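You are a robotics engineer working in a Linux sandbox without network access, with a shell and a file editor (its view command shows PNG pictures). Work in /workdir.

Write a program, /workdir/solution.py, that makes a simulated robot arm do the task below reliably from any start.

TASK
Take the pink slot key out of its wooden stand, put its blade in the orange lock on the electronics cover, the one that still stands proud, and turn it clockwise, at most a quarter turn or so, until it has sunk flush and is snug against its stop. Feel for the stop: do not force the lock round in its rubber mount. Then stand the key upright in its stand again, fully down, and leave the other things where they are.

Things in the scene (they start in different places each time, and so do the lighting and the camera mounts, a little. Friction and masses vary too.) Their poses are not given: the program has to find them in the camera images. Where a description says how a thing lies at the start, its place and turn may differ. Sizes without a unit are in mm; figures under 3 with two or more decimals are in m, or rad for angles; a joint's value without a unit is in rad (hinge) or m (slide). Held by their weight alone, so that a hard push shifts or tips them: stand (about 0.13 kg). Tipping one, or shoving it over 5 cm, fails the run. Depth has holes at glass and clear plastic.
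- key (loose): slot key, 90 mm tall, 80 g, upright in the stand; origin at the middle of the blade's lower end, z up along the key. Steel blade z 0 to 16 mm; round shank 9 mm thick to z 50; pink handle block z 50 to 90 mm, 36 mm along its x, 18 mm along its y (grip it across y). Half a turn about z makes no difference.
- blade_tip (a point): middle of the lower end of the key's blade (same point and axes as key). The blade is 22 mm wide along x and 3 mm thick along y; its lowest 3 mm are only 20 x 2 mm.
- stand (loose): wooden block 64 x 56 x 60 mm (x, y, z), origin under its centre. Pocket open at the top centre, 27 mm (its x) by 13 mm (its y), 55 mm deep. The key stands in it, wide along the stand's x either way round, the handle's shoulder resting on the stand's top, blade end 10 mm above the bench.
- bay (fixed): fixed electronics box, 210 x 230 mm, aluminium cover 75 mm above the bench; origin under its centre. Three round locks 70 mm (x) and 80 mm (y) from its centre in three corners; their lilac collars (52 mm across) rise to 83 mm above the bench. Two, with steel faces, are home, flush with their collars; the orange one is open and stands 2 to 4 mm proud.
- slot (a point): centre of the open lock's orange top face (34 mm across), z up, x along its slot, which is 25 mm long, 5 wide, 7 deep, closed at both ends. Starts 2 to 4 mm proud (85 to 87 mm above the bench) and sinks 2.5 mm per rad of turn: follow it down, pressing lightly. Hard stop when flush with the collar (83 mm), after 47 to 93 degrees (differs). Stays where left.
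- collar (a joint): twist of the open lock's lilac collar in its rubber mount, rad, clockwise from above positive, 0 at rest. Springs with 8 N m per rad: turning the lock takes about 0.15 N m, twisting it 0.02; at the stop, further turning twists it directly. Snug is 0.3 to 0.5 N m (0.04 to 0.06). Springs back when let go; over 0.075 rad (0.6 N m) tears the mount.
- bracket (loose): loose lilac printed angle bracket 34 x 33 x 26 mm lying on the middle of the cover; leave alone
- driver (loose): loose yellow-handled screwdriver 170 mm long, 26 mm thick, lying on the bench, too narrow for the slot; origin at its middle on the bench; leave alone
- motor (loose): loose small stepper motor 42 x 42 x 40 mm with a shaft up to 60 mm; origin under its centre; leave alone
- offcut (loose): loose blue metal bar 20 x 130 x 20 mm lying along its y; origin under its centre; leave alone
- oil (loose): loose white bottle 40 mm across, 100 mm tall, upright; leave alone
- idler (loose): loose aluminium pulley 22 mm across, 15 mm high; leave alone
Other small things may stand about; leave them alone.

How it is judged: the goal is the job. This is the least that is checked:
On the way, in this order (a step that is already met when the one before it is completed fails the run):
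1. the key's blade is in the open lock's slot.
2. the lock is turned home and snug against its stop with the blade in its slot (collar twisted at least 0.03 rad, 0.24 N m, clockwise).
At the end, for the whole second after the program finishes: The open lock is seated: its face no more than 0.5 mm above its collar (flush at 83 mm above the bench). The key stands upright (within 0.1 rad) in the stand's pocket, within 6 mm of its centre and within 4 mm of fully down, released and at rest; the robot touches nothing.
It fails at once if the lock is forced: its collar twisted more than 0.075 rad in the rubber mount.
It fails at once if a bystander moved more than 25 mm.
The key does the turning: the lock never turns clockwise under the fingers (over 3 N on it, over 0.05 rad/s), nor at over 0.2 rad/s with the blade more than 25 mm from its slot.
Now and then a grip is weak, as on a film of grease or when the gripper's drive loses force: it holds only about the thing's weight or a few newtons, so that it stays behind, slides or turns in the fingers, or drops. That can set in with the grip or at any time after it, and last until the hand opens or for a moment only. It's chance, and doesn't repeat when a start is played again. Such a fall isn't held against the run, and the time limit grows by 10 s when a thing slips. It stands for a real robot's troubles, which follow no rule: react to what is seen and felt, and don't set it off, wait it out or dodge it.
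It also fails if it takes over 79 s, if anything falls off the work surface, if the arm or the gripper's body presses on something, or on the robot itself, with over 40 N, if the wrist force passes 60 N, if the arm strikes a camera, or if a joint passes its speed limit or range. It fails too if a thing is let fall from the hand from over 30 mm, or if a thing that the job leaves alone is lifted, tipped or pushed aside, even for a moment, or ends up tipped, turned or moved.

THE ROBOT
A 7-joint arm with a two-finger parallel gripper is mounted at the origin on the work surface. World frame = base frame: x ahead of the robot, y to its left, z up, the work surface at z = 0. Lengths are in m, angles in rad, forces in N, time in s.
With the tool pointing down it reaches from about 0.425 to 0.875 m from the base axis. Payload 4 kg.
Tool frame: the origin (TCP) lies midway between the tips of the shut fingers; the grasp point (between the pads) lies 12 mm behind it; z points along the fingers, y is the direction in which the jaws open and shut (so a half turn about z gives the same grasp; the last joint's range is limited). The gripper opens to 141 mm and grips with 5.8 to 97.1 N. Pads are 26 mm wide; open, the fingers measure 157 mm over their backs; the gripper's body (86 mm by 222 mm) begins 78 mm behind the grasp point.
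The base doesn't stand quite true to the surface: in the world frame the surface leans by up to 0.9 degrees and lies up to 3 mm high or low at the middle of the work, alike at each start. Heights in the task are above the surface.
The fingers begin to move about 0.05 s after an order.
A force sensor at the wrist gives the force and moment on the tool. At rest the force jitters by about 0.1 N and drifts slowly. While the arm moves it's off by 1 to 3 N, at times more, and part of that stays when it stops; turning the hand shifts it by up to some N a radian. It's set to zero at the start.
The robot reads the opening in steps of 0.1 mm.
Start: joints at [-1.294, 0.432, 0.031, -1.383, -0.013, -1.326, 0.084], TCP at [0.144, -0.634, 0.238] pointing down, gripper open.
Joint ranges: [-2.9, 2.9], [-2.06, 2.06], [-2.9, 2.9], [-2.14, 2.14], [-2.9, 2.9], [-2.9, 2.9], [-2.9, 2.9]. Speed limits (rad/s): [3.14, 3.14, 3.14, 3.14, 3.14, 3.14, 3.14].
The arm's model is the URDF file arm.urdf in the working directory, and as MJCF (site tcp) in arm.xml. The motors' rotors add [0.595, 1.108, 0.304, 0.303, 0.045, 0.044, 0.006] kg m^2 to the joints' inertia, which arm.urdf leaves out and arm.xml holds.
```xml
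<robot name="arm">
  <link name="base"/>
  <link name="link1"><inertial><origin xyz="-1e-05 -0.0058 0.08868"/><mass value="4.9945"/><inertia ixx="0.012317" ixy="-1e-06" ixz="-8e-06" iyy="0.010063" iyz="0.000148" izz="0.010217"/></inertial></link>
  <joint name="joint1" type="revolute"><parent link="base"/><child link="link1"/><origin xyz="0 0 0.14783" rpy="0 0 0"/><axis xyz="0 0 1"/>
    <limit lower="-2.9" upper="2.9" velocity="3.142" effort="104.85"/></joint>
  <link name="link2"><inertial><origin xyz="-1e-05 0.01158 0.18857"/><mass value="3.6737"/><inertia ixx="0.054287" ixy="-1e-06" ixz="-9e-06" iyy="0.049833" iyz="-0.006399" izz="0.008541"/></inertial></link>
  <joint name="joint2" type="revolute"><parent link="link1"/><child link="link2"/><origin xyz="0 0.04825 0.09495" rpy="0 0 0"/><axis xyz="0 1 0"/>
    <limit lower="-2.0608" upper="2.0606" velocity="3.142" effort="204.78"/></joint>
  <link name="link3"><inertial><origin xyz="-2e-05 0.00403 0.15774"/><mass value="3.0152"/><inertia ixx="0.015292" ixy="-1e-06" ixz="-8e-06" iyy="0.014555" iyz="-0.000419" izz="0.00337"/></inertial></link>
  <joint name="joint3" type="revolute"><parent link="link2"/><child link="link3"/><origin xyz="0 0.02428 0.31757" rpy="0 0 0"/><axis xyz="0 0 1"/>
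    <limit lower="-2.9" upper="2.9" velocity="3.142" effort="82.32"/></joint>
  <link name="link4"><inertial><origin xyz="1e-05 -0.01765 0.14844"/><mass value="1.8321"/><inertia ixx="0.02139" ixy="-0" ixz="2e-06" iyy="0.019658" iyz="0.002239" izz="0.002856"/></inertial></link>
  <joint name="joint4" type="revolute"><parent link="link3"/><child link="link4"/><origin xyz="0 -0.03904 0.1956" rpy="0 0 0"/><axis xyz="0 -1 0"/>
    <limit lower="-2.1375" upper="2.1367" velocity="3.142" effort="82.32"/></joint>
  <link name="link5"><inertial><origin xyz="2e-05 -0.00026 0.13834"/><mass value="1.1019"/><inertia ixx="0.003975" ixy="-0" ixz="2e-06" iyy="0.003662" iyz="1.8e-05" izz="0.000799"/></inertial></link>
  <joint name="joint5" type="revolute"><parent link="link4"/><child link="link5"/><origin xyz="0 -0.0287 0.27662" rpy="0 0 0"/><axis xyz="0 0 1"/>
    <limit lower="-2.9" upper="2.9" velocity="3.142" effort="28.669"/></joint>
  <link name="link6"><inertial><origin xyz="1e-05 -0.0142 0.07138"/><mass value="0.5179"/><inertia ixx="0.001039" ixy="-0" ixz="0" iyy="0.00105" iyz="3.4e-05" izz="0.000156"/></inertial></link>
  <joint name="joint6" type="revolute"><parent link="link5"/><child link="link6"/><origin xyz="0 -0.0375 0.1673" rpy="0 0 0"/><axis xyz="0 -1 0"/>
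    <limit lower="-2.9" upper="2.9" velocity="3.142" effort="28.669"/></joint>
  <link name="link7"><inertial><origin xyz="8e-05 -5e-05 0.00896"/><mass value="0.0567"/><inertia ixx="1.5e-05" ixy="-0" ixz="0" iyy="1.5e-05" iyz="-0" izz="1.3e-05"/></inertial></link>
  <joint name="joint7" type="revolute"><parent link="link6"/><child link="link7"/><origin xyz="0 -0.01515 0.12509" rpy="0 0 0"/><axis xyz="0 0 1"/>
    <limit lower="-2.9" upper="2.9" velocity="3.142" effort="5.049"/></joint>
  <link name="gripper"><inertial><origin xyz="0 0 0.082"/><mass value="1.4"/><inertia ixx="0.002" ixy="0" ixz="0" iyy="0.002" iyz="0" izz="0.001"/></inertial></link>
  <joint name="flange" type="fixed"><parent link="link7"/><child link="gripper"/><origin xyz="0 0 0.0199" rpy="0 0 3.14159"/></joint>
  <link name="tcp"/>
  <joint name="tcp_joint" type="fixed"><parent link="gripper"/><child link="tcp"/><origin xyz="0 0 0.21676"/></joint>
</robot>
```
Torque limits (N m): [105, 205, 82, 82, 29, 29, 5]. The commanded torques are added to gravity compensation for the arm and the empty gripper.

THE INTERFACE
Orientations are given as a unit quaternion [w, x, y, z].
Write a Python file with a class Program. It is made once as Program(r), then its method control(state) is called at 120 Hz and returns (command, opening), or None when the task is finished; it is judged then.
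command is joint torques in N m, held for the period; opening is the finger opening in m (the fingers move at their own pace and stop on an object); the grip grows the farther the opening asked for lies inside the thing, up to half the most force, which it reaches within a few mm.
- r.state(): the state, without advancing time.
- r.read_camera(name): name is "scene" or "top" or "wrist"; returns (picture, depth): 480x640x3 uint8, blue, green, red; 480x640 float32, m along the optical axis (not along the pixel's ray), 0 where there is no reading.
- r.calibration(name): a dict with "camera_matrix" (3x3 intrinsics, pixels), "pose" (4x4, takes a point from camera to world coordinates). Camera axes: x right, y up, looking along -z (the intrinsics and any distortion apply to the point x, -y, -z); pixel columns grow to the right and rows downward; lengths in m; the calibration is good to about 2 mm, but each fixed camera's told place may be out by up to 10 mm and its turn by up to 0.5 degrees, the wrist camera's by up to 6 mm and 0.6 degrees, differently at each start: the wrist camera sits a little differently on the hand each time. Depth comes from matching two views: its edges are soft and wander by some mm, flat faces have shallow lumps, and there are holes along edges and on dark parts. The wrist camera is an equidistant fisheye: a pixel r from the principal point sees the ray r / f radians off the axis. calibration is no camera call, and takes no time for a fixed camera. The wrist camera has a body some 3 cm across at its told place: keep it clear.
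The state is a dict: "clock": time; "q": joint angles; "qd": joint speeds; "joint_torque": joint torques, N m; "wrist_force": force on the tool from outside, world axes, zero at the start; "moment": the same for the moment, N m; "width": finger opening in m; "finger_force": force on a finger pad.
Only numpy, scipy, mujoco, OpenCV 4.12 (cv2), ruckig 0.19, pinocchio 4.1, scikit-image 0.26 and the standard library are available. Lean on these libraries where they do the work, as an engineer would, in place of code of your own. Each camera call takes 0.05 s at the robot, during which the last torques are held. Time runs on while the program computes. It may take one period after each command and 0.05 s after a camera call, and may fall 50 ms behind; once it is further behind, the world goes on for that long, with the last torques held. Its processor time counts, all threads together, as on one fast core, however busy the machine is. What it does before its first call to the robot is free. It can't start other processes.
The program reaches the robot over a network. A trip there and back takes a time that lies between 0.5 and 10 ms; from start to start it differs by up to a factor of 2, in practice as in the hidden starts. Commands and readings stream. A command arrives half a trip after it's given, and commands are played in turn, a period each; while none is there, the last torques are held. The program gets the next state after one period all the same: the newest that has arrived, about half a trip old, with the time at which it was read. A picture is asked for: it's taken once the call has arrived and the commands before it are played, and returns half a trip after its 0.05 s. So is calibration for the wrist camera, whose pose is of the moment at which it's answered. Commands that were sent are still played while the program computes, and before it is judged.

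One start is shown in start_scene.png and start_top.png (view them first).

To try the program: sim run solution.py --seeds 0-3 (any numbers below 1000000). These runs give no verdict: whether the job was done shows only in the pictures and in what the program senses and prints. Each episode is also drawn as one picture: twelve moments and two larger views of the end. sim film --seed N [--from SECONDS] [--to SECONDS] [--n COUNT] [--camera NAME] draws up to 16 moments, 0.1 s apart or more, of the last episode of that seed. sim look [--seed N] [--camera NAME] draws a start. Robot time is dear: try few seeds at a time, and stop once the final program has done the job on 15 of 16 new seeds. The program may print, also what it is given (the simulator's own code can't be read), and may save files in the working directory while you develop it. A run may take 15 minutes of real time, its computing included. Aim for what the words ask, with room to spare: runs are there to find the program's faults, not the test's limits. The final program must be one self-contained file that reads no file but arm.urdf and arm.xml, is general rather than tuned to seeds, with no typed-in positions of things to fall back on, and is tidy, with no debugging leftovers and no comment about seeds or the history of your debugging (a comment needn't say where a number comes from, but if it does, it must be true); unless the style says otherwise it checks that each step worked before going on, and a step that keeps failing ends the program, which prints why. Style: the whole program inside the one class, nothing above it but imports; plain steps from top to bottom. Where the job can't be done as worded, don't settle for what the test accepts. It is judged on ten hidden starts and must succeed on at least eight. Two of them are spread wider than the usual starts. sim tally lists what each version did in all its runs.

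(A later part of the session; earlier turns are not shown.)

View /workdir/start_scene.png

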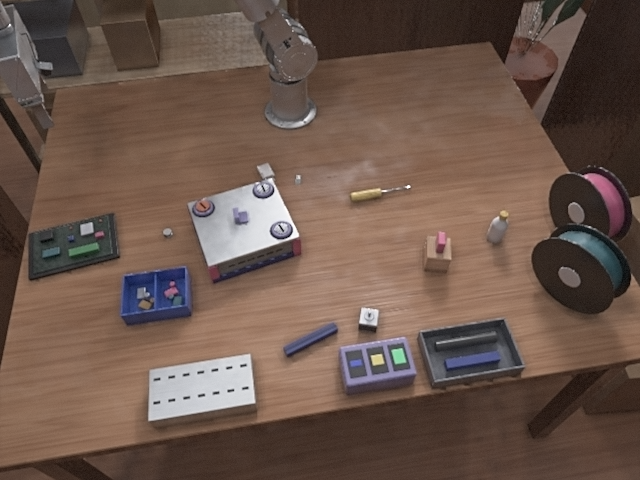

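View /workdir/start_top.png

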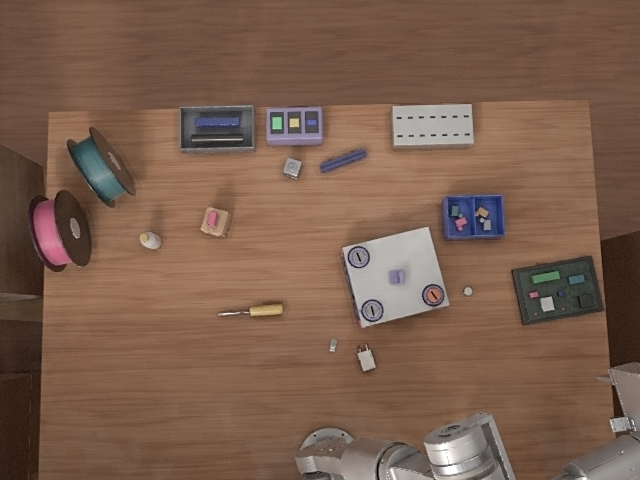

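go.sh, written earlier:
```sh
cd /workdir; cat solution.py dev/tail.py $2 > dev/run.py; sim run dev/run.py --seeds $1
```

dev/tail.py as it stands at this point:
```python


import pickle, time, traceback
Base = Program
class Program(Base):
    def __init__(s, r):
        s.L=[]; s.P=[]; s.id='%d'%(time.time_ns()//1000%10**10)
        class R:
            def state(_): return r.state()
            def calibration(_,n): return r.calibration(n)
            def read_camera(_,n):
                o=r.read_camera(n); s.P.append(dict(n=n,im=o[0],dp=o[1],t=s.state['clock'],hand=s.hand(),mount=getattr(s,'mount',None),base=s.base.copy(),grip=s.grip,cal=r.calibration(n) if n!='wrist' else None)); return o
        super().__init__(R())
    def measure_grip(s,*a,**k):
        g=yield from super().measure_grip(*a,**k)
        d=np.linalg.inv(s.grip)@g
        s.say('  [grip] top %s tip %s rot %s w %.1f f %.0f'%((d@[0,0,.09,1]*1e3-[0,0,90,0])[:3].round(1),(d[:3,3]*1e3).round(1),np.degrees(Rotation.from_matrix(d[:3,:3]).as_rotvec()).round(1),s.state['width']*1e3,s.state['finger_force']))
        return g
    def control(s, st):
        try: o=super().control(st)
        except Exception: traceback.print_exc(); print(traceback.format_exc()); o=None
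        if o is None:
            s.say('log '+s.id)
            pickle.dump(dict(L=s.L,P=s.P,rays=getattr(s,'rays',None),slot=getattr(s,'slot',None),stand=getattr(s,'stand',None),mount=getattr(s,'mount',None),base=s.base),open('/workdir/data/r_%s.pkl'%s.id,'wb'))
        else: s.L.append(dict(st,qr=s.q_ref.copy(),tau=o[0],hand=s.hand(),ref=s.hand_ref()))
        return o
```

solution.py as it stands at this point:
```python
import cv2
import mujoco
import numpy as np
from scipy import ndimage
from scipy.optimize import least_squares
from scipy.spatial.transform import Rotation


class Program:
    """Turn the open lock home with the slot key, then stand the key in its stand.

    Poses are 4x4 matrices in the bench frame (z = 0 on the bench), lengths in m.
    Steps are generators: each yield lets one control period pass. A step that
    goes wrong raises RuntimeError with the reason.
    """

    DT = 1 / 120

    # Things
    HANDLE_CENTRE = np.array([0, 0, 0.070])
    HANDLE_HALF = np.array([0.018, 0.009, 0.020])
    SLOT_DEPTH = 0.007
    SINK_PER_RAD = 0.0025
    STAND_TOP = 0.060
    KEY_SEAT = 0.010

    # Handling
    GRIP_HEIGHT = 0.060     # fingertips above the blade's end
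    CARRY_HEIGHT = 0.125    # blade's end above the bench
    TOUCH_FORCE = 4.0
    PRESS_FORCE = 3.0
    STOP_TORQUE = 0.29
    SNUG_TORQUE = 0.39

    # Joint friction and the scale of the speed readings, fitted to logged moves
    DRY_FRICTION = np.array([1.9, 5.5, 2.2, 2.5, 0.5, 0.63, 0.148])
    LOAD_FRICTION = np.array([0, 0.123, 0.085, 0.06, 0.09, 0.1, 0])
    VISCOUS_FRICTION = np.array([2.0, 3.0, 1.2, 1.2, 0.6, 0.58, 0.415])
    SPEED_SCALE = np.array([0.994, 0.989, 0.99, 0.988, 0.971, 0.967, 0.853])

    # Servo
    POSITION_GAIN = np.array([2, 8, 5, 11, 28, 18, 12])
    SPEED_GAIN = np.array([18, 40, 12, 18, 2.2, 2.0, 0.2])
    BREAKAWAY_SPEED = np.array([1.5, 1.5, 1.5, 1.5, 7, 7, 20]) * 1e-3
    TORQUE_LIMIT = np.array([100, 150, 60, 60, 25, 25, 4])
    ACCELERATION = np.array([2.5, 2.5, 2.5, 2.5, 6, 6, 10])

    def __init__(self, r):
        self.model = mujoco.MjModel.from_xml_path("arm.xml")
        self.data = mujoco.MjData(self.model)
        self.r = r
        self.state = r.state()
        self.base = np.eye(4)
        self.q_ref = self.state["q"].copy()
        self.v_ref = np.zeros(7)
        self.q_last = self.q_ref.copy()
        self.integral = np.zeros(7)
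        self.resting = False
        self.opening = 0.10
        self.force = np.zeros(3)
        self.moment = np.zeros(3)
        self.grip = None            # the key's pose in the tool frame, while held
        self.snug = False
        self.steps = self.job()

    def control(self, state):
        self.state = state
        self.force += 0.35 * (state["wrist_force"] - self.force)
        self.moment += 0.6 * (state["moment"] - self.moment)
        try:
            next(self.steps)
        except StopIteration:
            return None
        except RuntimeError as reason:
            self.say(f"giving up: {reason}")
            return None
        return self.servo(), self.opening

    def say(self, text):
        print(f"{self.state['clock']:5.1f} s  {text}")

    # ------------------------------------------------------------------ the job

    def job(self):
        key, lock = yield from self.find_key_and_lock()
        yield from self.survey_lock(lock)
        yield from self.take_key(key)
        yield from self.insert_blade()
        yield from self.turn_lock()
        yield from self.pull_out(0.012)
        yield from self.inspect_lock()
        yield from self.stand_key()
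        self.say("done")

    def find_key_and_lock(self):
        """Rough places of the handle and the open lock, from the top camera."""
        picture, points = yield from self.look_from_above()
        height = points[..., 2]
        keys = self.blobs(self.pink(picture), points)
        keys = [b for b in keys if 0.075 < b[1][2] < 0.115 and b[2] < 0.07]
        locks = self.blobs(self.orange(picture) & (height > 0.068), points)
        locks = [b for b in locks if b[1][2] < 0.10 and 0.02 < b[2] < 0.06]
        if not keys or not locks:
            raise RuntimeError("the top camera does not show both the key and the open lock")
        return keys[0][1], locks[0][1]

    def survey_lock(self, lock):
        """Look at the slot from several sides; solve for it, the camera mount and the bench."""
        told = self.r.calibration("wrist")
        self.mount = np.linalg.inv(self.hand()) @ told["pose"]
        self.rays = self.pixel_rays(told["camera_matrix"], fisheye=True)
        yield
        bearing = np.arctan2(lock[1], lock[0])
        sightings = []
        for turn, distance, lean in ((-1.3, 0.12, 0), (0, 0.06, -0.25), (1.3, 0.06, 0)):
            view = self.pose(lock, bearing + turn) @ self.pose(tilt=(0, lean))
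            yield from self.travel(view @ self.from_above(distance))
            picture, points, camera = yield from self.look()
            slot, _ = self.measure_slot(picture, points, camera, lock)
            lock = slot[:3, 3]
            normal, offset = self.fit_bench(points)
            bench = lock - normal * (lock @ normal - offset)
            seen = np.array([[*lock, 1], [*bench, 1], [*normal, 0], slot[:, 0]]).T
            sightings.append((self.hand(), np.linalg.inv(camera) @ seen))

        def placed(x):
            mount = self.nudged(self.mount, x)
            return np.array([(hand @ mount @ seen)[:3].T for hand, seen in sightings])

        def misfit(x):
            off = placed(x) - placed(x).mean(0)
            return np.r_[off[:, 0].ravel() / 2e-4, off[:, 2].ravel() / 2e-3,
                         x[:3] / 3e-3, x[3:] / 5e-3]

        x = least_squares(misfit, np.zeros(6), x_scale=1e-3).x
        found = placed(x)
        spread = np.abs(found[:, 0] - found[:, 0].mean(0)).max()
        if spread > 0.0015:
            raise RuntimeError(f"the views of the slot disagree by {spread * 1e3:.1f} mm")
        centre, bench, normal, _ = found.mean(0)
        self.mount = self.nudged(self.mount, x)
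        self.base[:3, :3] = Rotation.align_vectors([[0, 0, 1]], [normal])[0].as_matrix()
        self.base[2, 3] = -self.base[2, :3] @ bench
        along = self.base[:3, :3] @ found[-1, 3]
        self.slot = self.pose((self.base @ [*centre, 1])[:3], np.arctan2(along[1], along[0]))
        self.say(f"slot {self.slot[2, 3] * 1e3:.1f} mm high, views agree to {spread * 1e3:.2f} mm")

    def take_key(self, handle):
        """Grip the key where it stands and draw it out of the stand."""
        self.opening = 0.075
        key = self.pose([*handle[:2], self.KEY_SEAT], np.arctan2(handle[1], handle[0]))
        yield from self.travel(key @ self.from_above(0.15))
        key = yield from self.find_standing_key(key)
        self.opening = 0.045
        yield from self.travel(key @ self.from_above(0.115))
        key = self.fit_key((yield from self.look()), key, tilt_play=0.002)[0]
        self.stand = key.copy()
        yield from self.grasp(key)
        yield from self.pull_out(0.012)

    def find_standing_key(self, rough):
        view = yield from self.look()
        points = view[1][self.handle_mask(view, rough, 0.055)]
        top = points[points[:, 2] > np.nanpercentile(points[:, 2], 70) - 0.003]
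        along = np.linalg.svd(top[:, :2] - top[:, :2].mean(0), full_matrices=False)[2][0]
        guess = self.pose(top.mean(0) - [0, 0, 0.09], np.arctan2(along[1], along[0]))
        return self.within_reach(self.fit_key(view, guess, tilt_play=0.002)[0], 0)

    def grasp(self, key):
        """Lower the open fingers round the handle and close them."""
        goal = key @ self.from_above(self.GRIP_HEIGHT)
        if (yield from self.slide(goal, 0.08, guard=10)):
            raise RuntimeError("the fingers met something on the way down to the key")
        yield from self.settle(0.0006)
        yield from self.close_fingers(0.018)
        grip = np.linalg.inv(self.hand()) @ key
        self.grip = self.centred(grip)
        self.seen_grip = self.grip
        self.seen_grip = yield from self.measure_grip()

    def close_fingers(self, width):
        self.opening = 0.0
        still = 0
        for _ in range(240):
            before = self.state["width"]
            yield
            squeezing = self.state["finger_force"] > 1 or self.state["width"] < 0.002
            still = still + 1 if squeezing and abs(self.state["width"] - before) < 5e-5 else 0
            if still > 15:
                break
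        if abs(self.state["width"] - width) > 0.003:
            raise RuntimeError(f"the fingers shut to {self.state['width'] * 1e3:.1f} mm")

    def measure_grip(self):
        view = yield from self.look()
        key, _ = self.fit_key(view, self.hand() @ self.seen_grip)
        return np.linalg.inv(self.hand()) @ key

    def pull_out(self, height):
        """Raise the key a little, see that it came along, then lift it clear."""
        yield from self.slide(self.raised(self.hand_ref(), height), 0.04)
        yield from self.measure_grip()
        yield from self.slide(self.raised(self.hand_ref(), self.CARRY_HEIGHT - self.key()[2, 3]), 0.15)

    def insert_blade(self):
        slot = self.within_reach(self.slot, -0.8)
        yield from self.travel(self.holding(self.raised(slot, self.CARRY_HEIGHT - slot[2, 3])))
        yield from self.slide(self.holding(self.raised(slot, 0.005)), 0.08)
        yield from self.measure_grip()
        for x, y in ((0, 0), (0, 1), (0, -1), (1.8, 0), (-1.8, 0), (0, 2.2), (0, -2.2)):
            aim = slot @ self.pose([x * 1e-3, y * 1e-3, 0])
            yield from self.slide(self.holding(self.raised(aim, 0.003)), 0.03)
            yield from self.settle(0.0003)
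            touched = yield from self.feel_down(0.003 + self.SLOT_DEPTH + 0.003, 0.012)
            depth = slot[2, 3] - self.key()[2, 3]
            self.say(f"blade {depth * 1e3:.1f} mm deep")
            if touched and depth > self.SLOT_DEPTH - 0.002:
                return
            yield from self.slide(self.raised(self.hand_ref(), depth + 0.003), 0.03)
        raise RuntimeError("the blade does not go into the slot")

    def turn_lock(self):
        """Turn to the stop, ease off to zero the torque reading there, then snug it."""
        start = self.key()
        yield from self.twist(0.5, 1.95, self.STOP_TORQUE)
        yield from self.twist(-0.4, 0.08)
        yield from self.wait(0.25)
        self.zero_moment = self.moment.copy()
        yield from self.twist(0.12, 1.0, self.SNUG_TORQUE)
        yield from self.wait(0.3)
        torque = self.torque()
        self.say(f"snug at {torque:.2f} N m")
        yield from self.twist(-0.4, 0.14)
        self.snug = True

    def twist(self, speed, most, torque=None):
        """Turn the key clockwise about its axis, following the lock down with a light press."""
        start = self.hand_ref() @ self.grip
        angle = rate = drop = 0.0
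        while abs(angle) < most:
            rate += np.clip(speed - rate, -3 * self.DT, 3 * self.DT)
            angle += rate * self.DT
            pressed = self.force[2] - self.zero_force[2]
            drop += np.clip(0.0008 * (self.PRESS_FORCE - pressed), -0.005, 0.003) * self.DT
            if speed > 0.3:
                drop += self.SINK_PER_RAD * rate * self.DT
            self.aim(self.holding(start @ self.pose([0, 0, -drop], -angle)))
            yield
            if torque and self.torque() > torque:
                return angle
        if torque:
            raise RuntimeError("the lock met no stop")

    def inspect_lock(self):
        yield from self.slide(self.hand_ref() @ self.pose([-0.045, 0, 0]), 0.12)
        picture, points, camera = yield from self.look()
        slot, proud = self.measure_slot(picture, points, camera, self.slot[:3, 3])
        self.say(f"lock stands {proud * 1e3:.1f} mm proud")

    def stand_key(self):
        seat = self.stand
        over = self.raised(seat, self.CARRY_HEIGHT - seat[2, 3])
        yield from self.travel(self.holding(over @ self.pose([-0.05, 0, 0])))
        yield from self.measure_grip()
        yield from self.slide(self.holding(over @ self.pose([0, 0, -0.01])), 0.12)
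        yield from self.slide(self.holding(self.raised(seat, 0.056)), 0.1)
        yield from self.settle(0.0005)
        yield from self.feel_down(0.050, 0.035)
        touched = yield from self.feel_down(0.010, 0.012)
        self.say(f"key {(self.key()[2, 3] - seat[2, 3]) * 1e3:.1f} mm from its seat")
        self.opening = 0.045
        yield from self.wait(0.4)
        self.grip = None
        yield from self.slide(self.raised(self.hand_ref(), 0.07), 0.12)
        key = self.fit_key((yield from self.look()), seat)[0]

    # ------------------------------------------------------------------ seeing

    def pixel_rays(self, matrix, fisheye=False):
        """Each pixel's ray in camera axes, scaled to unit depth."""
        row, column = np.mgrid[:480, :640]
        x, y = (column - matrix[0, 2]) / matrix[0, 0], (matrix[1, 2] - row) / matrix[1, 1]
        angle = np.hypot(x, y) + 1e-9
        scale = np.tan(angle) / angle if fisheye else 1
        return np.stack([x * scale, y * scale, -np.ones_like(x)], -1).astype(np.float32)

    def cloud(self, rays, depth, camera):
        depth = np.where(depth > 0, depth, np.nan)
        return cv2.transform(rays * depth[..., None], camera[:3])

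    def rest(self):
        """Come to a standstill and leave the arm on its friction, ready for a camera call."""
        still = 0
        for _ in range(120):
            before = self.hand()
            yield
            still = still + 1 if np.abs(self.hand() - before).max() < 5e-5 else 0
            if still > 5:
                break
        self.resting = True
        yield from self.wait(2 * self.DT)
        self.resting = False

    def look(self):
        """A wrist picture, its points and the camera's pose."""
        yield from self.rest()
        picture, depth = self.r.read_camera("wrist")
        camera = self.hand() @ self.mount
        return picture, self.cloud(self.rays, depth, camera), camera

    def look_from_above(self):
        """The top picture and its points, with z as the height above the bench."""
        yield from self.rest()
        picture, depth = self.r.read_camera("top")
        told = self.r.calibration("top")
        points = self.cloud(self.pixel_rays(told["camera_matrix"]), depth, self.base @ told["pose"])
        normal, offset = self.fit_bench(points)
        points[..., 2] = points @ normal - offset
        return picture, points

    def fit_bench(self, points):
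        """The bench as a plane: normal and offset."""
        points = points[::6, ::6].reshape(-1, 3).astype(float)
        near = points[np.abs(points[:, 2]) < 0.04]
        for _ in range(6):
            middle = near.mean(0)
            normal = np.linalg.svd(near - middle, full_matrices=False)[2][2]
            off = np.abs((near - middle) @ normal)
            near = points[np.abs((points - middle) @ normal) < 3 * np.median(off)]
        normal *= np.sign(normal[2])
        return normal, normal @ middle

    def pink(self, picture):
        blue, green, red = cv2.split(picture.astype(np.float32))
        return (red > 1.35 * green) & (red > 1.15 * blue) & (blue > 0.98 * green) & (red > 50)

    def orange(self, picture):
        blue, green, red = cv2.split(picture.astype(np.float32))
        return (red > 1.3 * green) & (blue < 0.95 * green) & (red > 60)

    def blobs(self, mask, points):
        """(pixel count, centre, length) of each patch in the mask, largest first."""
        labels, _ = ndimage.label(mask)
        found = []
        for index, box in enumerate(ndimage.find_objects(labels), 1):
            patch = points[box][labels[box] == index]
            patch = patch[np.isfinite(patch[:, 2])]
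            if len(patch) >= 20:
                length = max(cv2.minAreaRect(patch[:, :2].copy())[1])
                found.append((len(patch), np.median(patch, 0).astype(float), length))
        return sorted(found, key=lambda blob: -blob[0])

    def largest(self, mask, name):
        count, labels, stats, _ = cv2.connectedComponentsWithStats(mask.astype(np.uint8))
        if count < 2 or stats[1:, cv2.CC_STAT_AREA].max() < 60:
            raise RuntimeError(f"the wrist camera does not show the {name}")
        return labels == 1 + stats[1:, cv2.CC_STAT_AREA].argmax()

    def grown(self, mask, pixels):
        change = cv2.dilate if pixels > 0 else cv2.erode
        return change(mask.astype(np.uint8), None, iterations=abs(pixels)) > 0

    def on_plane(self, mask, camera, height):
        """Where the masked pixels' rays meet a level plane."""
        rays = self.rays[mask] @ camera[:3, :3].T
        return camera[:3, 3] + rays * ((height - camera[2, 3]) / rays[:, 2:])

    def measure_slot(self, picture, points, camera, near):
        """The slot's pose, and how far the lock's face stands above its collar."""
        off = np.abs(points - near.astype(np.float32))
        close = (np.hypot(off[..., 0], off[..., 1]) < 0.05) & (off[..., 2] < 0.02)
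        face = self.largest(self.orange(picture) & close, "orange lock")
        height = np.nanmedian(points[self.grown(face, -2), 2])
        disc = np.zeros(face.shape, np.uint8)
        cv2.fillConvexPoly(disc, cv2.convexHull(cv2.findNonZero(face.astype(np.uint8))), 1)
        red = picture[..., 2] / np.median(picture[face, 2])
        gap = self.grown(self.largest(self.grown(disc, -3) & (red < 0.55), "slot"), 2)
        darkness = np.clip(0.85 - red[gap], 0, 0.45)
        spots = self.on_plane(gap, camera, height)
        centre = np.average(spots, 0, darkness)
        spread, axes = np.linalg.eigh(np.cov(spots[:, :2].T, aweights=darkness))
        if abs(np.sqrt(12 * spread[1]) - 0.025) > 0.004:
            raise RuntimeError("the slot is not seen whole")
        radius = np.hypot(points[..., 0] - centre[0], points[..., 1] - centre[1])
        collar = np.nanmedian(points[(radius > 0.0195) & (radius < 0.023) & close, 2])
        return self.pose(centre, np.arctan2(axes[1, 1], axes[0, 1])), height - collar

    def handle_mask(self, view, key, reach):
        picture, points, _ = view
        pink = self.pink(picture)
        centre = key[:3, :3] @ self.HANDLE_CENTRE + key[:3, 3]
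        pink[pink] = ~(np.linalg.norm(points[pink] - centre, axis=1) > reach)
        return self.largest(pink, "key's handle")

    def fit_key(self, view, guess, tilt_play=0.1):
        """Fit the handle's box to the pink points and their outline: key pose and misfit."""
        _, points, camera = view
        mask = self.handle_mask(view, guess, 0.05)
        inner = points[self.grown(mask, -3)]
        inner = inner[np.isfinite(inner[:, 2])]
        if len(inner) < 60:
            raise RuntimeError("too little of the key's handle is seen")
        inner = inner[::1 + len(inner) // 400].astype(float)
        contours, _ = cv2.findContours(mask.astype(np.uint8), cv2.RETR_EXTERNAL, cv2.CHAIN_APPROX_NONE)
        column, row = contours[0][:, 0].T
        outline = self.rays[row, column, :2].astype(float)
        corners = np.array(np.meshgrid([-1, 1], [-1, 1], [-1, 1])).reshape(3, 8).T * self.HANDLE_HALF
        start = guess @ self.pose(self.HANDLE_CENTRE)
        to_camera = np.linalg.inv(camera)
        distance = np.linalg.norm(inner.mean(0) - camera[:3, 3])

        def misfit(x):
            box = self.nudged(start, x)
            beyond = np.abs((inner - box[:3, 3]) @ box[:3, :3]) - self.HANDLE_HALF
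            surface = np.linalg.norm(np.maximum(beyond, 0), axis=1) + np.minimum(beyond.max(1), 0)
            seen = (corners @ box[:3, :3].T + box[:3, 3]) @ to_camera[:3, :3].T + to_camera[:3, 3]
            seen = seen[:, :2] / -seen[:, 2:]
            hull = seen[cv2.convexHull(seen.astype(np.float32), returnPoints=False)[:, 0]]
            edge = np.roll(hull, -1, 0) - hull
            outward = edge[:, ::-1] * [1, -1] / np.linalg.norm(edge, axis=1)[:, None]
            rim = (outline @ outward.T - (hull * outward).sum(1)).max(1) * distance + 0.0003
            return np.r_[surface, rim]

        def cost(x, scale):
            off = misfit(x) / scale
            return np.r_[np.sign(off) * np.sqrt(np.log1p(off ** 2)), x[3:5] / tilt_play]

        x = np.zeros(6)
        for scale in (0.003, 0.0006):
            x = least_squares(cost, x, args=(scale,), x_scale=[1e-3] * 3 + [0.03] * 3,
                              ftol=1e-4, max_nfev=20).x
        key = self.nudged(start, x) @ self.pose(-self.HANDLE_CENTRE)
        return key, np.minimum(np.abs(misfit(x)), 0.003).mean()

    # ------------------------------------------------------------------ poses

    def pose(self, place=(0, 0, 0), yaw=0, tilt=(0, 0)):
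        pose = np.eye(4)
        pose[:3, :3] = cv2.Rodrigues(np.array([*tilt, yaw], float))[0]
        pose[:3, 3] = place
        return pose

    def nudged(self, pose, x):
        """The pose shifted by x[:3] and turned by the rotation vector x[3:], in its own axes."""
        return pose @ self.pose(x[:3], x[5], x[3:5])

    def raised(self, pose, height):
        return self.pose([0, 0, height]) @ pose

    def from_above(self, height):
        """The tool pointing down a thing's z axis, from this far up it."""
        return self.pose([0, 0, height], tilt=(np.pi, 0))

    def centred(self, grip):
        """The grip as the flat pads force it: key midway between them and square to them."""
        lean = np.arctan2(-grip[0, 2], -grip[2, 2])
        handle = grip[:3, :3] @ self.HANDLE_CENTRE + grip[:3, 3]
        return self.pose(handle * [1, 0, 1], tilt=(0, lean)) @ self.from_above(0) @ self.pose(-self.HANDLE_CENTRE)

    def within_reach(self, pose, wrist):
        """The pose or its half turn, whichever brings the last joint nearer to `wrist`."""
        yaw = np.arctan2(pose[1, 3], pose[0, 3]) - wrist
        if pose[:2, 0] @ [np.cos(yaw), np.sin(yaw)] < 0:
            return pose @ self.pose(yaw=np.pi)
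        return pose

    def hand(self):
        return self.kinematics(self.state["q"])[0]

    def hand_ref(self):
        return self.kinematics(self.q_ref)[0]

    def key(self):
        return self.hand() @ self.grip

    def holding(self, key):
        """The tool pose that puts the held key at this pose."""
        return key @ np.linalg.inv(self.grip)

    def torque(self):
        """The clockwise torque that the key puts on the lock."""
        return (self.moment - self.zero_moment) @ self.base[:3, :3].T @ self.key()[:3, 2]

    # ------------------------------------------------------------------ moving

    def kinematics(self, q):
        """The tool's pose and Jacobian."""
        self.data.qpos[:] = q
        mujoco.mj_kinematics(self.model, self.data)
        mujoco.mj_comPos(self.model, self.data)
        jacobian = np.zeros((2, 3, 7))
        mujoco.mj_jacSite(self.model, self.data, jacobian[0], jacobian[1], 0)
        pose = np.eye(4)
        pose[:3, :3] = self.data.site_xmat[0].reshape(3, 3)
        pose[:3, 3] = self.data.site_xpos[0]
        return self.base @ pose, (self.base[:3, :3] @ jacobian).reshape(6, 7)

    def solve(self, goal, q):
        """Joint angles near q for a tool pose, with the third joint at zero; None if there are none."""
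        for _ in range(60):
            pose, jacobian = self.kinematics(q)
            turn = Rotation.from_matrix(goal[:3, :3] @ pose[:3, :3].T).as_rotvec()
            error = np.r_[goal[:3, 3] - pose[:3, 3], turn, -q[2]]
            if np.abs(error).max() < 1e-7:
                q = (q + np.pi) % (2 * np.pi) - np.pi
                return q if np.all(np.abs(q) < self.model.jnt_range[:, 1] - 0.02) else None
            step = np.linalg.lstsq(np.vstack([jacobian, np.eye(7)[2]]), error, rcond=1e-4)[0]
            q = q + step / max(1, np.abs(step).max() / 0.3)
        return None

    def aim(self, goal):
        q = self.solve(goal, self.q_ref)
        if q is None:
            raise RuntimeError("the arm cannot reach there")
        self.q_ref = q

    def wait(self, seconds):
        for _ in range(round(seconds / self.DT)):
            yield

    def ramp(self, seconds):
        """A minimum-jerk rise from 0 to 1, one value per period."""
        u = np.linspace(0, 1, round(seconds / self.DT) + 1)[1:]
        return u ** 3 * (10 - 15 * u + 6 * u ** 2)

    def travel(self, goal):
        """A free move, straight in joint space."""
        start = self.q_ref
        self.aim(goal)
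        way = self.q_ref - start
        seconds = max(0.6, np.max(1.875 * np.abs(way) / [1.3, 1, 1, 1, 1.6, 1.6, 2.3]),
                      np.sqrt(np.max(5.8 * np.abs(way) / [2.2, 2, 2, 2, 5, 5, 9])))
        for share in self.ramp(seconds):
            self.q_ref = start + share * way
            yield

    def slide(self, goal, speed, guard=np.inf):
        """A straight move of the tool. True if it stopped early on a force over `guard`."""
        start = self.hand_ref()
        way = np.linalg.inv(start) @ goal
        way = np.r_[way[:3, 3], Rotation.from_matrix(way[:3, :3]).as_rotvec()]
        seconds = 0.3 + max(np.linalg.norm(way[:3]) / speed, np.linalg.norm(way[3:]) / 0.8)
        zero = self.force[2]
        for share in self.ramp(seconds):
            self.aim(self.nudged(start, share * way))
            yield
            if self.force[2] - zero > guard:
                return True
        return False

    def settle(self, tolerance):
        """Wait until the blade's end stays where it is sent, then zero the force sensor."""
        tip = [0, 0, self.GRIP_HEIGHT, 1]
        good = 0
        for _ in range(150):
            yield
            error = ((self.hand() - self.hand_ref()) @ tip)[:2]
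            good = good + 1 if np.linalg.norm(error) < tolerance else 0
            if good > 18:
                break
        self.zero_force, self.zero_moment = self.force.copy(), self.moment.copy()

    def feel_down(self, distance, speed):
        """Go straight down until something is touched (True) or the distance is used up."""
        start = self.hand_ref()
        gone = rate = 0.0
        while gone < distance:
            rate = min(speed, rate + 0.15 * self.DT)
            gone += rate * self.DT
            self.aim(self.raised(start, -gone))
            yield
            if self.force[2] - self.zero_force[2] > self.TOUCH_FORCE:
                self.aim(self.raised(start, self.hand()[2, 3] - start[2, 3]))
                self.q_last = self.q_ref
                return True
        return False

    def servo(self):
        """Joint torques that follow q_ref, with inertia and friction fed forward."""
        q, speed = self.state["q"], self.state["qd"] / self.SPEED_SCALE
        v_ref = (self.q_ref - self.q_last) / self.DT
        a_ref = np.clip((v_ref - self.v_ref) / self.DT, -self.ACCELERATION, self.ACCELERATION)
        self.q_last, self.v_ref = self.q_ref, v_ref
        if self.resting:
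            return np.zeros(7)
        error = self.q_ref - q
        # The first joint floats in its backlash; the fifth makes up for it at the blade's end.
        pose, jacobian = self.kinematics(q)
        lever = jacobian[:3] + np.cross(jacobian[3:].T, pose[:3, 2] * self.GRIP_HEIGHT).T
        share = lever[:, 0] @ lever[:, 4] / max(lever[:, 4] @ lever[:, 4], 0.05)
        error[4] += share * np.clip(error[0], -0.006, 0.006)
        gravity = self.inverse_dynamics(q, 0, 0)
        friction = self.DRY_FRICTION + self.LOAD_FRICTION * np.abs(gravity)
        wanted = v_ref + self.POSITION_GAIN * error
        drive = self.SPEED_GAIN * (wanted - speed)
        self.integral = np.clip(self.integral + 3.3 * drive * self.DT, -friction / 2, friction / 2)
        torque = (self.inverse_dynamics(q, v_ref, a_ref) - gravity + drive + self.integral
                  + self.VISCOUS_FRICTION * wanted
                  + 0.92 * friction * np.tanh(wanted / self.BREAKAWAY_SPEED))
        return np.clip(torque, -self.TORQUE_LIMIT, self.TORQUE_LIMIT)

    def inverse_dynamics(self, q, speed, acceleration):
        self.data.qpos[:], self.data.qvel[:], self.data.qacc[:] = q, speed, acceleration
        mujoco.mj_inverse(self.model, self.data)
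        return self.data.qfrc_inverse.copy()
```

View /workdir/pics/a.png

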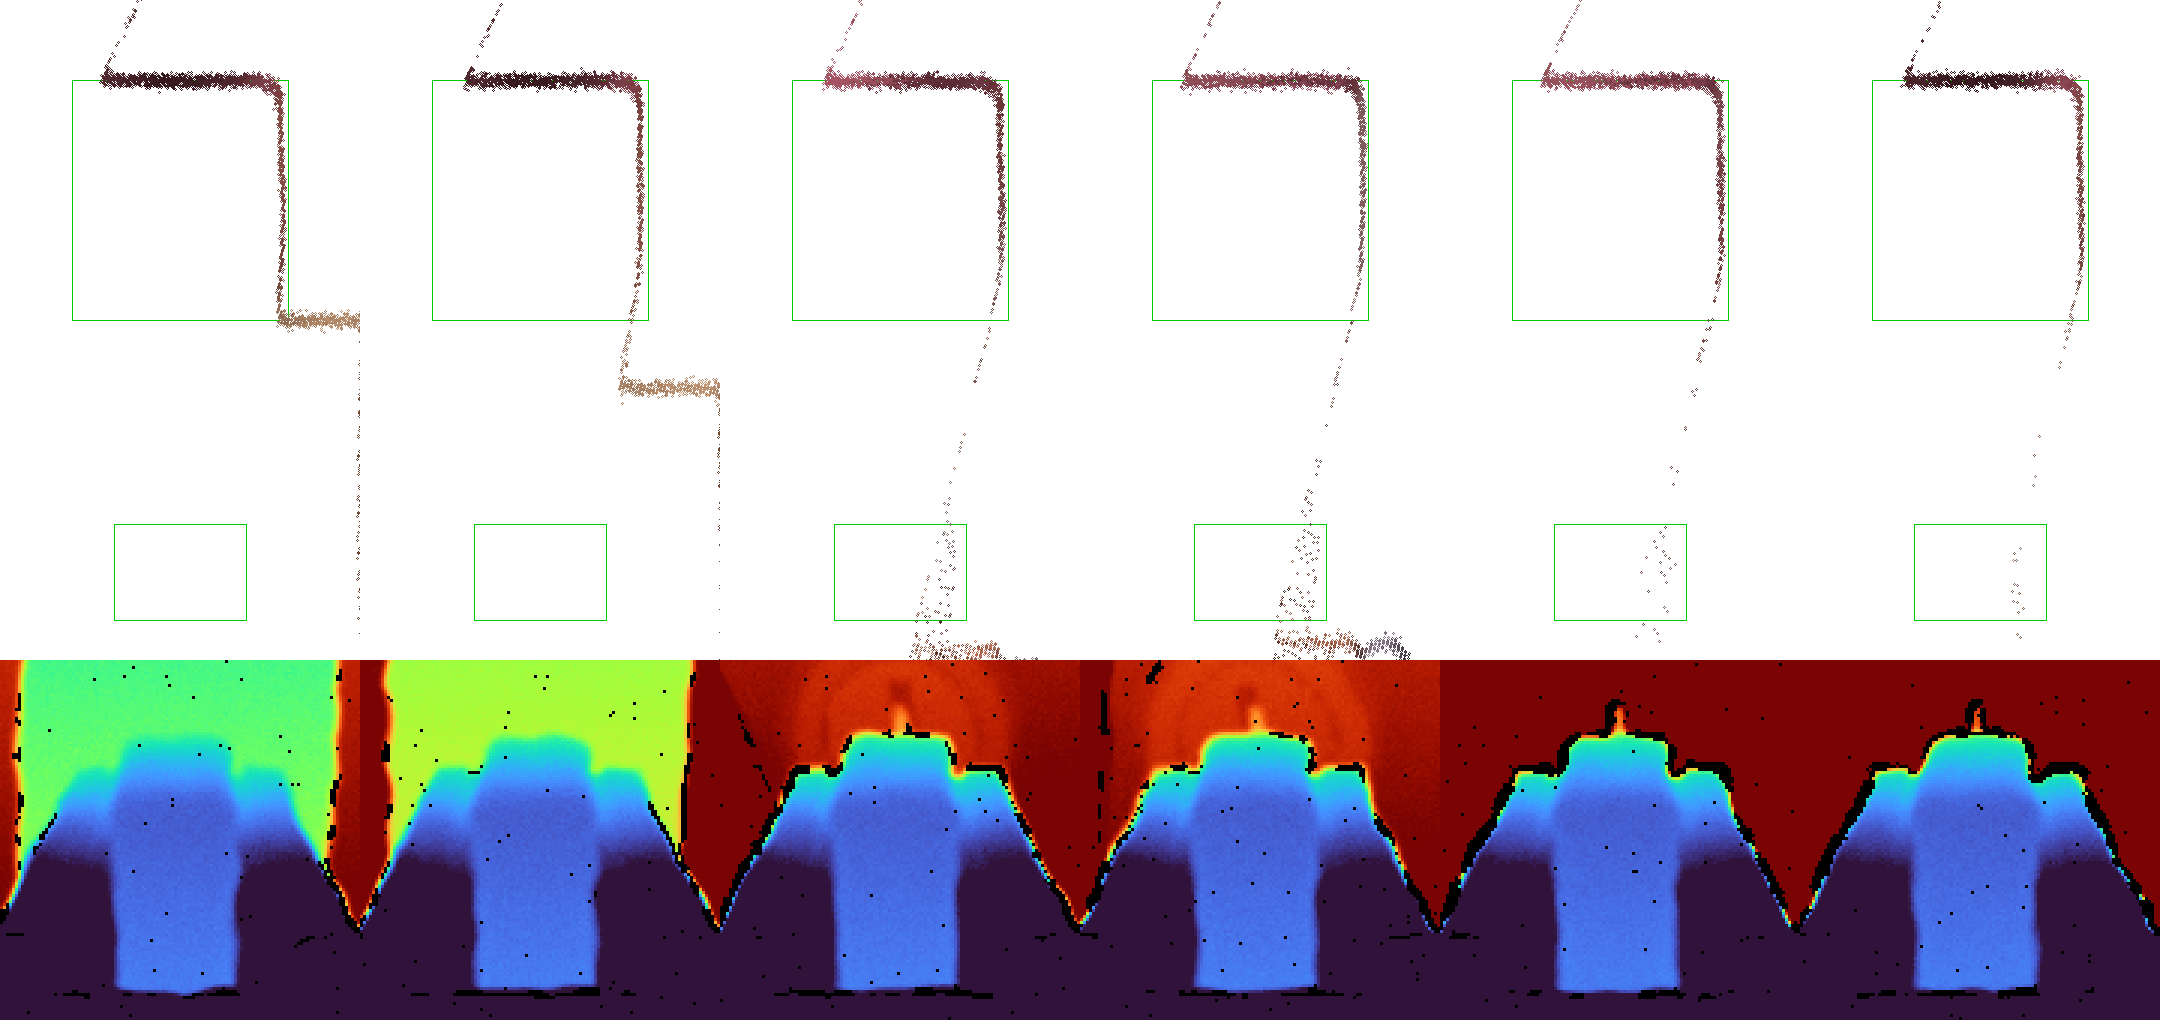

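```bash
cd /workdir; cat > dev/ed1.py <<'E'
import re
s=open('solution.py').read()
def between(a,b,new):
    global s
    i=s.index(a); j=s.index(b,i); s=s[:i]+new+s[j:]
between('    def job(self):','    def find_key_and_lock','''    def job(self):
        handle, lock = yield from self.find_key_and_lock()
        yield from self.survey_lock(lock)
        for attempt in range(self.ATTEMPTS):
            try:
                if attempt:
                    handle = yield from self.recover()
                if self.grip is None:
                    yield from self.take_key(handle)
                if not self.snug:
                    if self.slot_moved:
                        yield from self.inspect_lock()
                    yield from self.insert_blade()
                    yield from self.turn_lock()
                    yield from self.pull_out()
                if self.slot_moved:
                    yield from self.inspect_lock()
                yield from self.stand_key(self.stand)
                self.say("done: the lock is home and snug, the key is in its stand")
                return
            except RuntimeError as reason:
                self.say(reason)
        raise RuntimeError(f"{self.ATTEMPTS} attempts have failed")

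''')
between('    def take_key','    # ------------------------------------------------------------------ seeing','''    def take_key(self, handle):
        """Grip the key where it stands and draw it out of the stand."""
        self.opening = 0.075
        key = self.pose([*handle[:2], self.KEY_SEAT], np.arctan2(handle[1], handle[0]))
        yield from self.travel(key @ self.from_above(0.15))
        key = yield from self.find_standing_key(key)
        self.opening = 0.045
        yield from self.travel(key @ self.from_above(0.115))
        key = self.fit_key((yield from self.look()), key, tilt_play=0.002)[0]
        self.stand = key.copy()
        yield from self.grasp(key)
        yield from self.pull_out()

    def find_standing_key(self, rough):
        view = yield from self.look()
        points = view[1][self.handle_mask(view, rough, 0.055)]
        top = points[points[:, 2] > np.nanpercentile(points[:, 2], 70) - 0.003]
        along = np.linalg.svd(top[:, :2] - top[:, :2].mean(0), full_matrices=False)[2][0]
        guess = self.pose(top.mean(0) - [0, 0, 0.09], np.arctan2(along[1], along[0]))
        return self.within_reach(self.fit_key(view, guess, tilt_play=0.002)[0], 0)

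    def grasp(self, key):
        """Lower the open fingers round the handle, close them, and note how the key looks in them."""
        if (yield from self.slide(key @ self.from_above(self.GRIP_HEIGHT), 0.08, guard=10)):
            raise RuntimeError("the fingers met something on the way down to the key")
        yield from self.settle(0.0006)
        yield from self.close_fingers(0.018)
        self.grip = self.centred(np.linalg.inv(self.hand()) @ key)
        self.seen_grip = yield from self.measure_grip(self.grip)

    def close_fingers(self, width):
        self.opening = 0.0
        yield from self.wait(0.15)
        still = 0
        for _ in range(240):
            before = self.state["width"]
            yield
            still = still + 1 if abs(self.state["width"] - before) < 5e-5 else 0
            if still > 15:
                break
        self.held_width = self.state["width"]
        if abs(self.held_width - width) > 0.003:
            raise RuntimeError(f"the fingers shut to {self.held_width * 1e3:.1f} mm, not on the handle")

    def has_slipped(self):
        """Look at the key between the fingers; if it has moved, take over its new pose."""
        self.check_held()
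        seen = yield from self.measure_grip(self.seen_grip)
        moved = seen[:3, 3] - self.seen_grip[:3, 3]
        if abs(moved[0]) < 0.002 and abs(moved[2]) < 0.001:
            return False
        self.say(f"the blade's end has moved {np.linalg.norm(moved) * 1e3:.1f} mm in the hand")
        self.grip = self.seen_grip = seen
        return True

    def check_held(self):
        if self.grip is not None and self.state["width"] < self.held_width - 0.004:
            self.grip = None
            raise RuntimeError("the key has left the fingers")

    def pull_out(self):
        """Raise the key a little, see that it came along, then lift it clear."""
        yield from self.slide(self.raised(self.hand_ref(), 0.012), 0.03)
        if (yield from self.has_slipped()):
            raise RuntimeError("the key did not come up with the hand")
        yield from self.lift()

    def lift(self):
        yield from self.slide(self.raised(self.hand_ref(), self.CARRY_HEIGHT - self.key()[2, 3]), 0.12)

    def insert_blade(self):
        """Put the blade to the bottom of the slot, trying close by if it lands on the face."""
        slot = self.within_reach(self.slot, -0.8)
        yield from self.travel(self.holding(self.level_with(slot, self.CARRY_HEIGHT)))
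        yield from self.has_slipped()
        for x, y in ((0, 0), (0, 1), (0, -1), (1.8, 0), (-1.8, 0), (0, 2.2), (0, -2.2)):
            aim = slot @ self.pose([x * 1e-3, y * 1e-3, 0.003])
            yield from self.slide(self.holding(aim), 0.06)
            yield from self.settle(0.0003)
            touched = yield from self.feel_down(self.SLOT_DEPTH + 0.007, 0.012)
            if not touched:
                yield from self.has_slipped()
            depth = slot[2, 3] - self.key()[2, 3]
            self.say(f"blade {depth * 1e3:.1f} mm deep")
            if depth > self.SLOT_DEPTH - 0.002:
                self.slot_moved = True
                if not touched:
                    raise RuntimeError("the grip gave way at the bottom of the slot")
                return
            yield from self.slide(self.raised(self.hand_ref(), depth + 0.003), 0.03)
        self.slot_moved = True
        raise RuntimeError("the blade does not go into the slot")

    def turn_lock(self):
        """Turn to the stop, ease off to zero the torque reading there, then snug it."""
        start = self.key()
        yield from self.twist(0.5, 1.95, self.STOP_TORQUE, follow=True)
        yield from self.ease_off()
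        self.zero_moment = self.moment.copy()
        for _ in range(15):
            yield
            self.zero_moment += 0.15 * (self.moment - self.zero_moment)
        yield from self.twist(0.15, 0.5, self.SNUG_TORQUE)
        torques = []
        for _ in range(36):
            yield
            torques.append(self.torque())
        turned = Rotation.from_matrix(start[:3, :3].T @ self.key()[:3, :3]).magnitude()
        self.say(f"holding {np.median(torques):.2f} N m after {np.degrees(turned):.0f} degrees")
        if np.median(torques) < 0.32:
            yield from self.ease_off()
            raise RuntimeError("the lock did not hold the torque")
        self.snug = True
        yield from self.ease_off()

    def twist(self, speed, most, torque, follow=False):
        """Turn the key clockwise until it feels the torque, following the lock down if told to."""
        start = self.hand_ref() @ self.grip
        angle = rate = give = 0.0
        while self.torque() < torque:
            rate = min(speed, rate + 3 * self.DT)
            angle += rate * self.DT
            pressed = self.force[2] - self.zero_force[2]
            give += np.clip(0.0008 * (self.PRESS_FORCE - pressed), -0.004, 0.003) * self.DT
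            drop = self.SINK_PER_RAD * angle + give if follow else 0
            self.aim(self.holding(start @ self.pose([0, 0, -drop], -angle)))
            yield
            loose = abs(self.state["width"] - self.held_width) > 0.0005
            if loose or angle > most or (follow and give > 0.004):
                yield from self.ease_off()
                raise RuntimeError("the lock met no stop" if angle > most else "the grip gave way in the turn")

    def ease_off(self):
        """Turn back until the rubber is relaxed and the blade is in the middle of its play."""
        wedged = max(0, self.state["width"] - self.held_width) / 0.026
        back = 0.07 + wedged + max(0, self.torque()) / 5
        key = self.hand_ref() @ self.grip
        lag = Rotation.from_matrix(key[:3, :3].T @ self.key()[:3, :3]).as_rotvec()[2]
        for share in self.ramp(0.5):
            self.aim(self.holding(key @ self.pose(yaw=share * (lag + back))))
            yield
        yield from self.wait(0.15)

    def inspect_lock(self):
        """Look past the held key at the lock: how its slot lies now, and that a snug lock is flush."""
        over = self.level_with(self.within_reach(self.slot, self.state["q"][6]), self.CARRY_HEIGHT)
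        if np.linalg.norm(self.key()[:2, 3] - over[:2, 3]) < 0.01:
            over[:3, :3] = (self.hand_ref() @ self.grip)[:3, :3]
        yield from self.travel(self.holding(over @ self.pose([-0.025, 0, 0])))
        seen, proud = self.measure_slot(*(yield from self.look()), self.slot[:3, 3])
        seen[:2, 3] = self.slot[:2, 3]
        self.slot, self.slot_moved = seen, False
        self.say(f"the lock's face is {proud * 1e3:.1f} mm above its collar")
        if self.snug and proud > 0.0009:
            self.snug = False
            raise RuntimeError("the lock is not home")

    def stand_key(self, seat):
        over = self.level_with(seat, self.CARRY_HEIGHT)
        yield from self.travel(self.holding(over @ self.pose([-0.03, 0, 0])))
        yield from self.has_slipped()
        yield from self.slide(self.holding(over @ self.pose([0, 0, -0.01])), 0.12)
        yield from self.slide(self.holding(self.raised(seat, 0.056)), 0.1)
        yield from self.settle(0.0005)
        yield from self.feel_down(0.050, 0.035)
        touched = yield from self.feel_down(0.010, 0.012)
        self.say(f"key {(self.key()[2, 3] - seat[2, 3]) * 1e3:.1f} mm from its seat")
        self.opening = 0.045
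        self.grip = None
        yield from self.wait(0.4)
        yield from self.slide(self.raised(self.hand_ref(), 0.07), 0.12)
        key = self.fit_key((yield from self.look()), seat)[0]

    def recover(self):
        """After trouble: get the key firmly held and lifted clear, or else tell where it is."""
        if self.grip is not None:
            yield from self.has_slipped()
            key = self.key()
            for seat in (self.stand, self.slot @ self.pose([0, 0, -self.SLOT_DEPTH])):
                off = key[:3, 3] - seat[:3, 3]
                if np.linalg.norm(off[:2]) < 0.006 and off[2] < (0.02 if seat is self.stand else 0.004):
                    yield from self.regrip()
                    yield from self.pull_out()
                    return None
            yield from self.lift()
            return None
        yield from self.slide(self.raised(self.hand_ref(), 0.05), 0.1)
        return self.stand[:3, 3]

    def regrip(self):
        """With the key supported: ease the fingers open, keeping it between them, and grip afresh."""
        self.opening = 0.026
        yield from self.wait(0.4)
        key = self.hand() @ (yield from self.measure_grip(self.seen_grip))
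        self.grip = None
        yield from self.grasp(self.upright(key))

''')
between('    def fit_key','    # ------------------------------------------------------------------ poses','''    def fit_key(self, view, guess, tilt_play=0.1):
        """Fit the handle's box to the pink points and their outline: key pose and misfit."""
        _, points, camera = view
        mask = self.handle_mask(view, guess, 0.05)
        inner = self.sample(points[self.grown(mask, -3)])
        contours, _ = cv2.findContours(mask.astype(np.uint8), cv2.RETR_EXTERNAL, cv2.CHAIN_APPROX_NONE)
        column, row = contours[0][:, 0].T
        outline = self.rays[row, column, :2].astype(float)
        corners = np.array(np.meshgrid([-1, 1], [-1, 1], [-1, 1])).reshape(3, 8).T * self.HANDLE_HALF
        start = guess @ self.pose(self.HANDLE_CENTRE)
        distance = np.linalg.norm(inner.mean(0) - camera[:3, 3])

        def misfit(x):
            box = self.nudged(start, x)
            seen = (corners @ box[:3, :3].T + box[:3, 3] - camera[:3, 3]) @ camera[:3, :3]
            seen = seen[:, :2] / -seen[:, 2:]
            hull = seen[cv2.convexHull(seen.astype(np.float32), returnPoints=False)[:, 0]]
            edge = np.roll(hull, -1, 0) - hull
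            outward = edge[:, ::-1] * [1, -1] / np.linalg.norm(edge, axis=1)[:, None]
            rim = (outline @ outward.T - (hull * outward).sum(1)).max(1) * distance + 0.0006
            return np.r_[self.off_handle(inner, box), rim]

        x, score = self.robust_fit(misfit, [1, 1, 1, tilt_play, tilt_play, 10])
        return self.nudged(start, x) @ self.pose(-self.HANDLE_CENTRE), score

    def measure_grip(self, guess):
        """The key's pose in the tool frame, from the handle's profile between the fingers."""
        picture, points, _ = yield from self.look()
        hand = self.hand()
        points = (points[self.grown(self.pink(picture), 12)] - hand[:3, 3]) @ hand[:3, :3]
        points = self.sample(points[np.all(np.abs(points - [0, 0, -0.005]) < [0.04, 0.004, 0.045], 1)])
        start = guess @ self.pose(self.HANDLE_CENTRE)
        start[2, 3] = np.percentile(points[:, 2], 25) + self.HANDLE_HALF[2]

        def box(x):
            return self.nudged(start, [x[0], 0, x[1], 0, x[2] * 30, 0])

        x, _ = self.robust_fit(lambda x: self.off_handle(points, box(x), 0.1), [1, 1, 1])
        return box(x) @ self.pose(-self.HANDLE_CENTRE)

    def sample(self, points):
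        points = points[np.isfinite(points[:, 2])]
        if len(points) < 60:
            raise RuntimeError("too little of the key's handle is seen")
        return points[::1 + len(points) // 700].astype(float)

    def off_handle(self, points, box, widen=0):
        """Signed distances of points from the surface of the handle's box."""
        beyond = np.abs((points - box[:3, 3]) @ box[:3, :3]) - self.HANDLE_HALF - [0, widen, 0]
        return np.linalg.norm(np.maximum(beyond, 0), axis=1) + np.minimum(beyond.max(1), 0)

    def robust_fit(self, misfit, play):
        """Parameters near zero, within their play, that fit most of the data; and the mean misfit."""
        x = np.zeros(len(play))
        for scale in (0.003, 0.0006):
            x = least_squares(lambda x: np.r_[misfit(x) / scale, 0.1 * x / play], x, loss="cauchy",
                              x_scale="jac", ftol=1e-4, max_nfev=25).x
        return x, np.minimum(np.abs(misfit(x)), 0.003).mean()

''')
s=s.replace('''    def from_above(self''','''    def level_with(self, pose, height):
        return self.raised(pose, height - pose[2, 3])

    def upright(self, key):
        """The key stood straight under its handle."""
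        handle = key[:3, :3] @ self.HANDLE_CENTRE + key[:3, 3]
        return self.pose(handle - self.HANDLE_CENTRE, np.arctan2(-key[0, 1], key[1, 1]))

    def from_above(self''')
s=s.replace("        self.snug = False\n        self.steps","        self.snug = False\n        self.slot_moved = False\n        self.steps")
s=s.replace("    SNUG_TORQUE = 0.39\n","    SNUG_TORQUE = 0.39\n    ATTEMPTS = 6\n")
s=s.replace("(red > 50)","(red > 25)")
s=s.replace('''        yield from self.rest()
        picture, depth = self.r.read_camera("top")''','''        picture, depth = self.r.read_camera("top")''').replace("picture, points = yield from self.look_from_above()","picture, points = self.look_from_above()").replace("handle, lock = yield from self.find_key_and_lock()","handle, lock = self.find_key_and_lock()")
s=s.replace('''            self.q_ref = start + share * way
            yield
''','''            self.q_ref = start + share * way
            yield
        self.check_held()
''')
open('solution.py','w').write(s)
t=open('dev/tail.py').read()
t=t.replace("    def control(s, st):","""    def control(s, st):
        if s.grip is not None and st['finger_force']<40 and not getattr(s,'lowf',0) and s.opening==0: s.say('  [low finger force] %.1f w %.1f'%(st['finger_force'],st['width']*1e3))
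        s.lowf=st['finger_force']<40""")
open('dev/tail.py','w').write(t)
E
python dev/ed1.py; bash dev/go.sh 1-4
```

```text
seed 1: ran (32.61 s, 0.15 s of it while the program computed)
  peaks (forces smoothed over 0.04 s; joint_speed as a share of its limit): {'wrist_N': 6.85, 'joint_speed': 0.75}
  printed:
      5.1 s  slot 85.6 mm high, views agree to 0.13 mm
     10.4 s    [grip] top [-0.3 -0.   0.1] tip [ 1.  -0.   0.1] rot [ 0.  -0.8  0. ] w 17.8 f 49
     11.2 s    [grip] top [-0.3 -0.   0.1] tip [-0.4 -0.   0.1] rot [-0.   0.1  0. ] w 17.8 f 49
     14.0 s    [grip] top [-0.4 -0.   0. ] tip [-0.4 -0.   0. ] rot [0. 0. 0.] w 17.8 f 49
     16.2 s  blade 6.8 mm deep
     21.2 s  holding 0.39 N m after 75 degrees
     22.8 s    [grip] top [-0.2 -0.   0.1] tip [-0.1 -0.   0.1] rot [-0.  -0.1 -0. ] w 17.8 f 49
     24.6 s  the lock's face is -0.0 mm above its collar
     26.0 s    [grip] top [ 0.1 -0.   0.1] tip [-0.3 -0.   0.1] rot [-0.   0.2  0. ] w 17.8 f 49
     29.7 s  key -0.1 mm from its seat
     31.1 s  done: the lock is home and snug, the key is in its stand
     31.1 s  log 4863149571
seed 2: ran (47.36 s, 0.21 s of it while the program computed)
  peaks (forces smoothed over 0.04 s; joint_speed as a share of its limit): {'wrist_N': 6.52, 'joint_speed': 0.74}
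  printed:
      4.9 s  slot 86.5 mm high, views agree to 0.08 mm
     10.1 s    [grip] top [-1.4 -0.  -0. ] tip [-1.5 -0.  -0. ] rot [0.  0.1 0. ] w 17.9 f 47
     11.0 s    [grip] top [-1.7 -0.  -0. ] tip [-1.8 -0.  -0. ] rot [ 0.  0. -0.] w 17.9 f 47
     14.5 s    [grip] top [-1.6 -0.  -0. ] tip [-0.9 -0.   0. ] rot [-0.  -0.4 -0. ] w 17.9 f 47
     16.1 s  blade 0.4 mm deep
     17.8 s  blade 0.3 mm deep
     19.5 s  blade 0.5 mm deep
     20.9 s  blade 0.3 mm deep
     23.4 s  blade 0.4 mm deep
     25.9 s  blade 0.3 mm deep
     28.6 s  blade 7.3 mm deep
     34.8 s  holding 0.39 N m after 104 degrees
     36.5 s    [grip] top [-1.4 -0.  -0.1] tip [-2.2 -0.  -0.1] rot [ 0.   0.5 -0. ] w 17.9 f 48
     38.1 s  the lock's face is 0.2 mm above its collar
     40.5 s    [grip] top [-1.4 -0.  -0.1] tip [-2.4 -0.  -0.1] rot [-0.   0.6  0. ] w 17.9 f 48
     44.4 s  key 0.1 mm from its seat
     45.8 s  done: the lock is home and snug, the key is in its stand
     45.8 s  log 4863148769
seed 3: ran (35.76 s, 0.22 s of it while the program computed)
  peaks (forces smoothed over 0.04 s; joint_speed as a share of its limit): {'wrist_N': 5.44, 'joint_speed': 0.75}
  printed:
      4.7 s  slot 86.0 mm high, views agree to 0.05 mm
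     10.1 s    [grip] top [-1.5 -0.   0. ] tip [-2. -0.  0.] rot [ 0.   0.3 -0. ] w 17.8 f 48
     11.0 s    [grip] top [-1.5 -0.   0.1] tip [-1.4 -0.   0.1] rot [ 0. -0. -0.] w 17.8 f 48
     14.2 s    [grip] top [-1.2 -0.   0.1] tip [-1.4 -0.   0.1] rot [0.  0.1 0. ] w 17.8 f 48
     17.0 s  blade 7.2 mm deep
     22.6 s  holding 0.38 N m after 88 degrees
     24.9 s    [grip] top [-1.8 -0.   0.1] tip [-0.7 -0.   0.1] rot [ 0.  -0.7 -0. ] w 17.8 f 48
     26.7 s  the lock's face is -0.1 mm above its collar
     28.8 s    [grip] top [-1.3 -0.   0.1] tip [-1.  -0.   0.1] rot [-0.  -0.2 -0. ] w 17.8 f 48
     32.7 s  key -0.1 mm from its seat
     34.2 s  done: the lock is home and snug, the key is in its stand
     34.2 s  log 4863149283
seed 4: ran (3.7 s, 0.06 s of it while the program computed)
  peaks (forces smoothed over 0.04 s; joint_speed as a share of its limit): {'wrist_N': 2.64, 'joint_speed': 0.45}
  printed:
      2.3 s  giving up: the arm cannot reach there
      2.3 s  log 4863148702
seed 1 drawn, picture: /workdir/pics/film_12_1.png
seed 2 drawn, picture: /workdir/pics/film_12_2.png
seed 3 drawn, picture: /workdir/pics/film_12_3.png
seed 4 drawn, picture: /workdir/pics/film_12_4.png
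4 run
```

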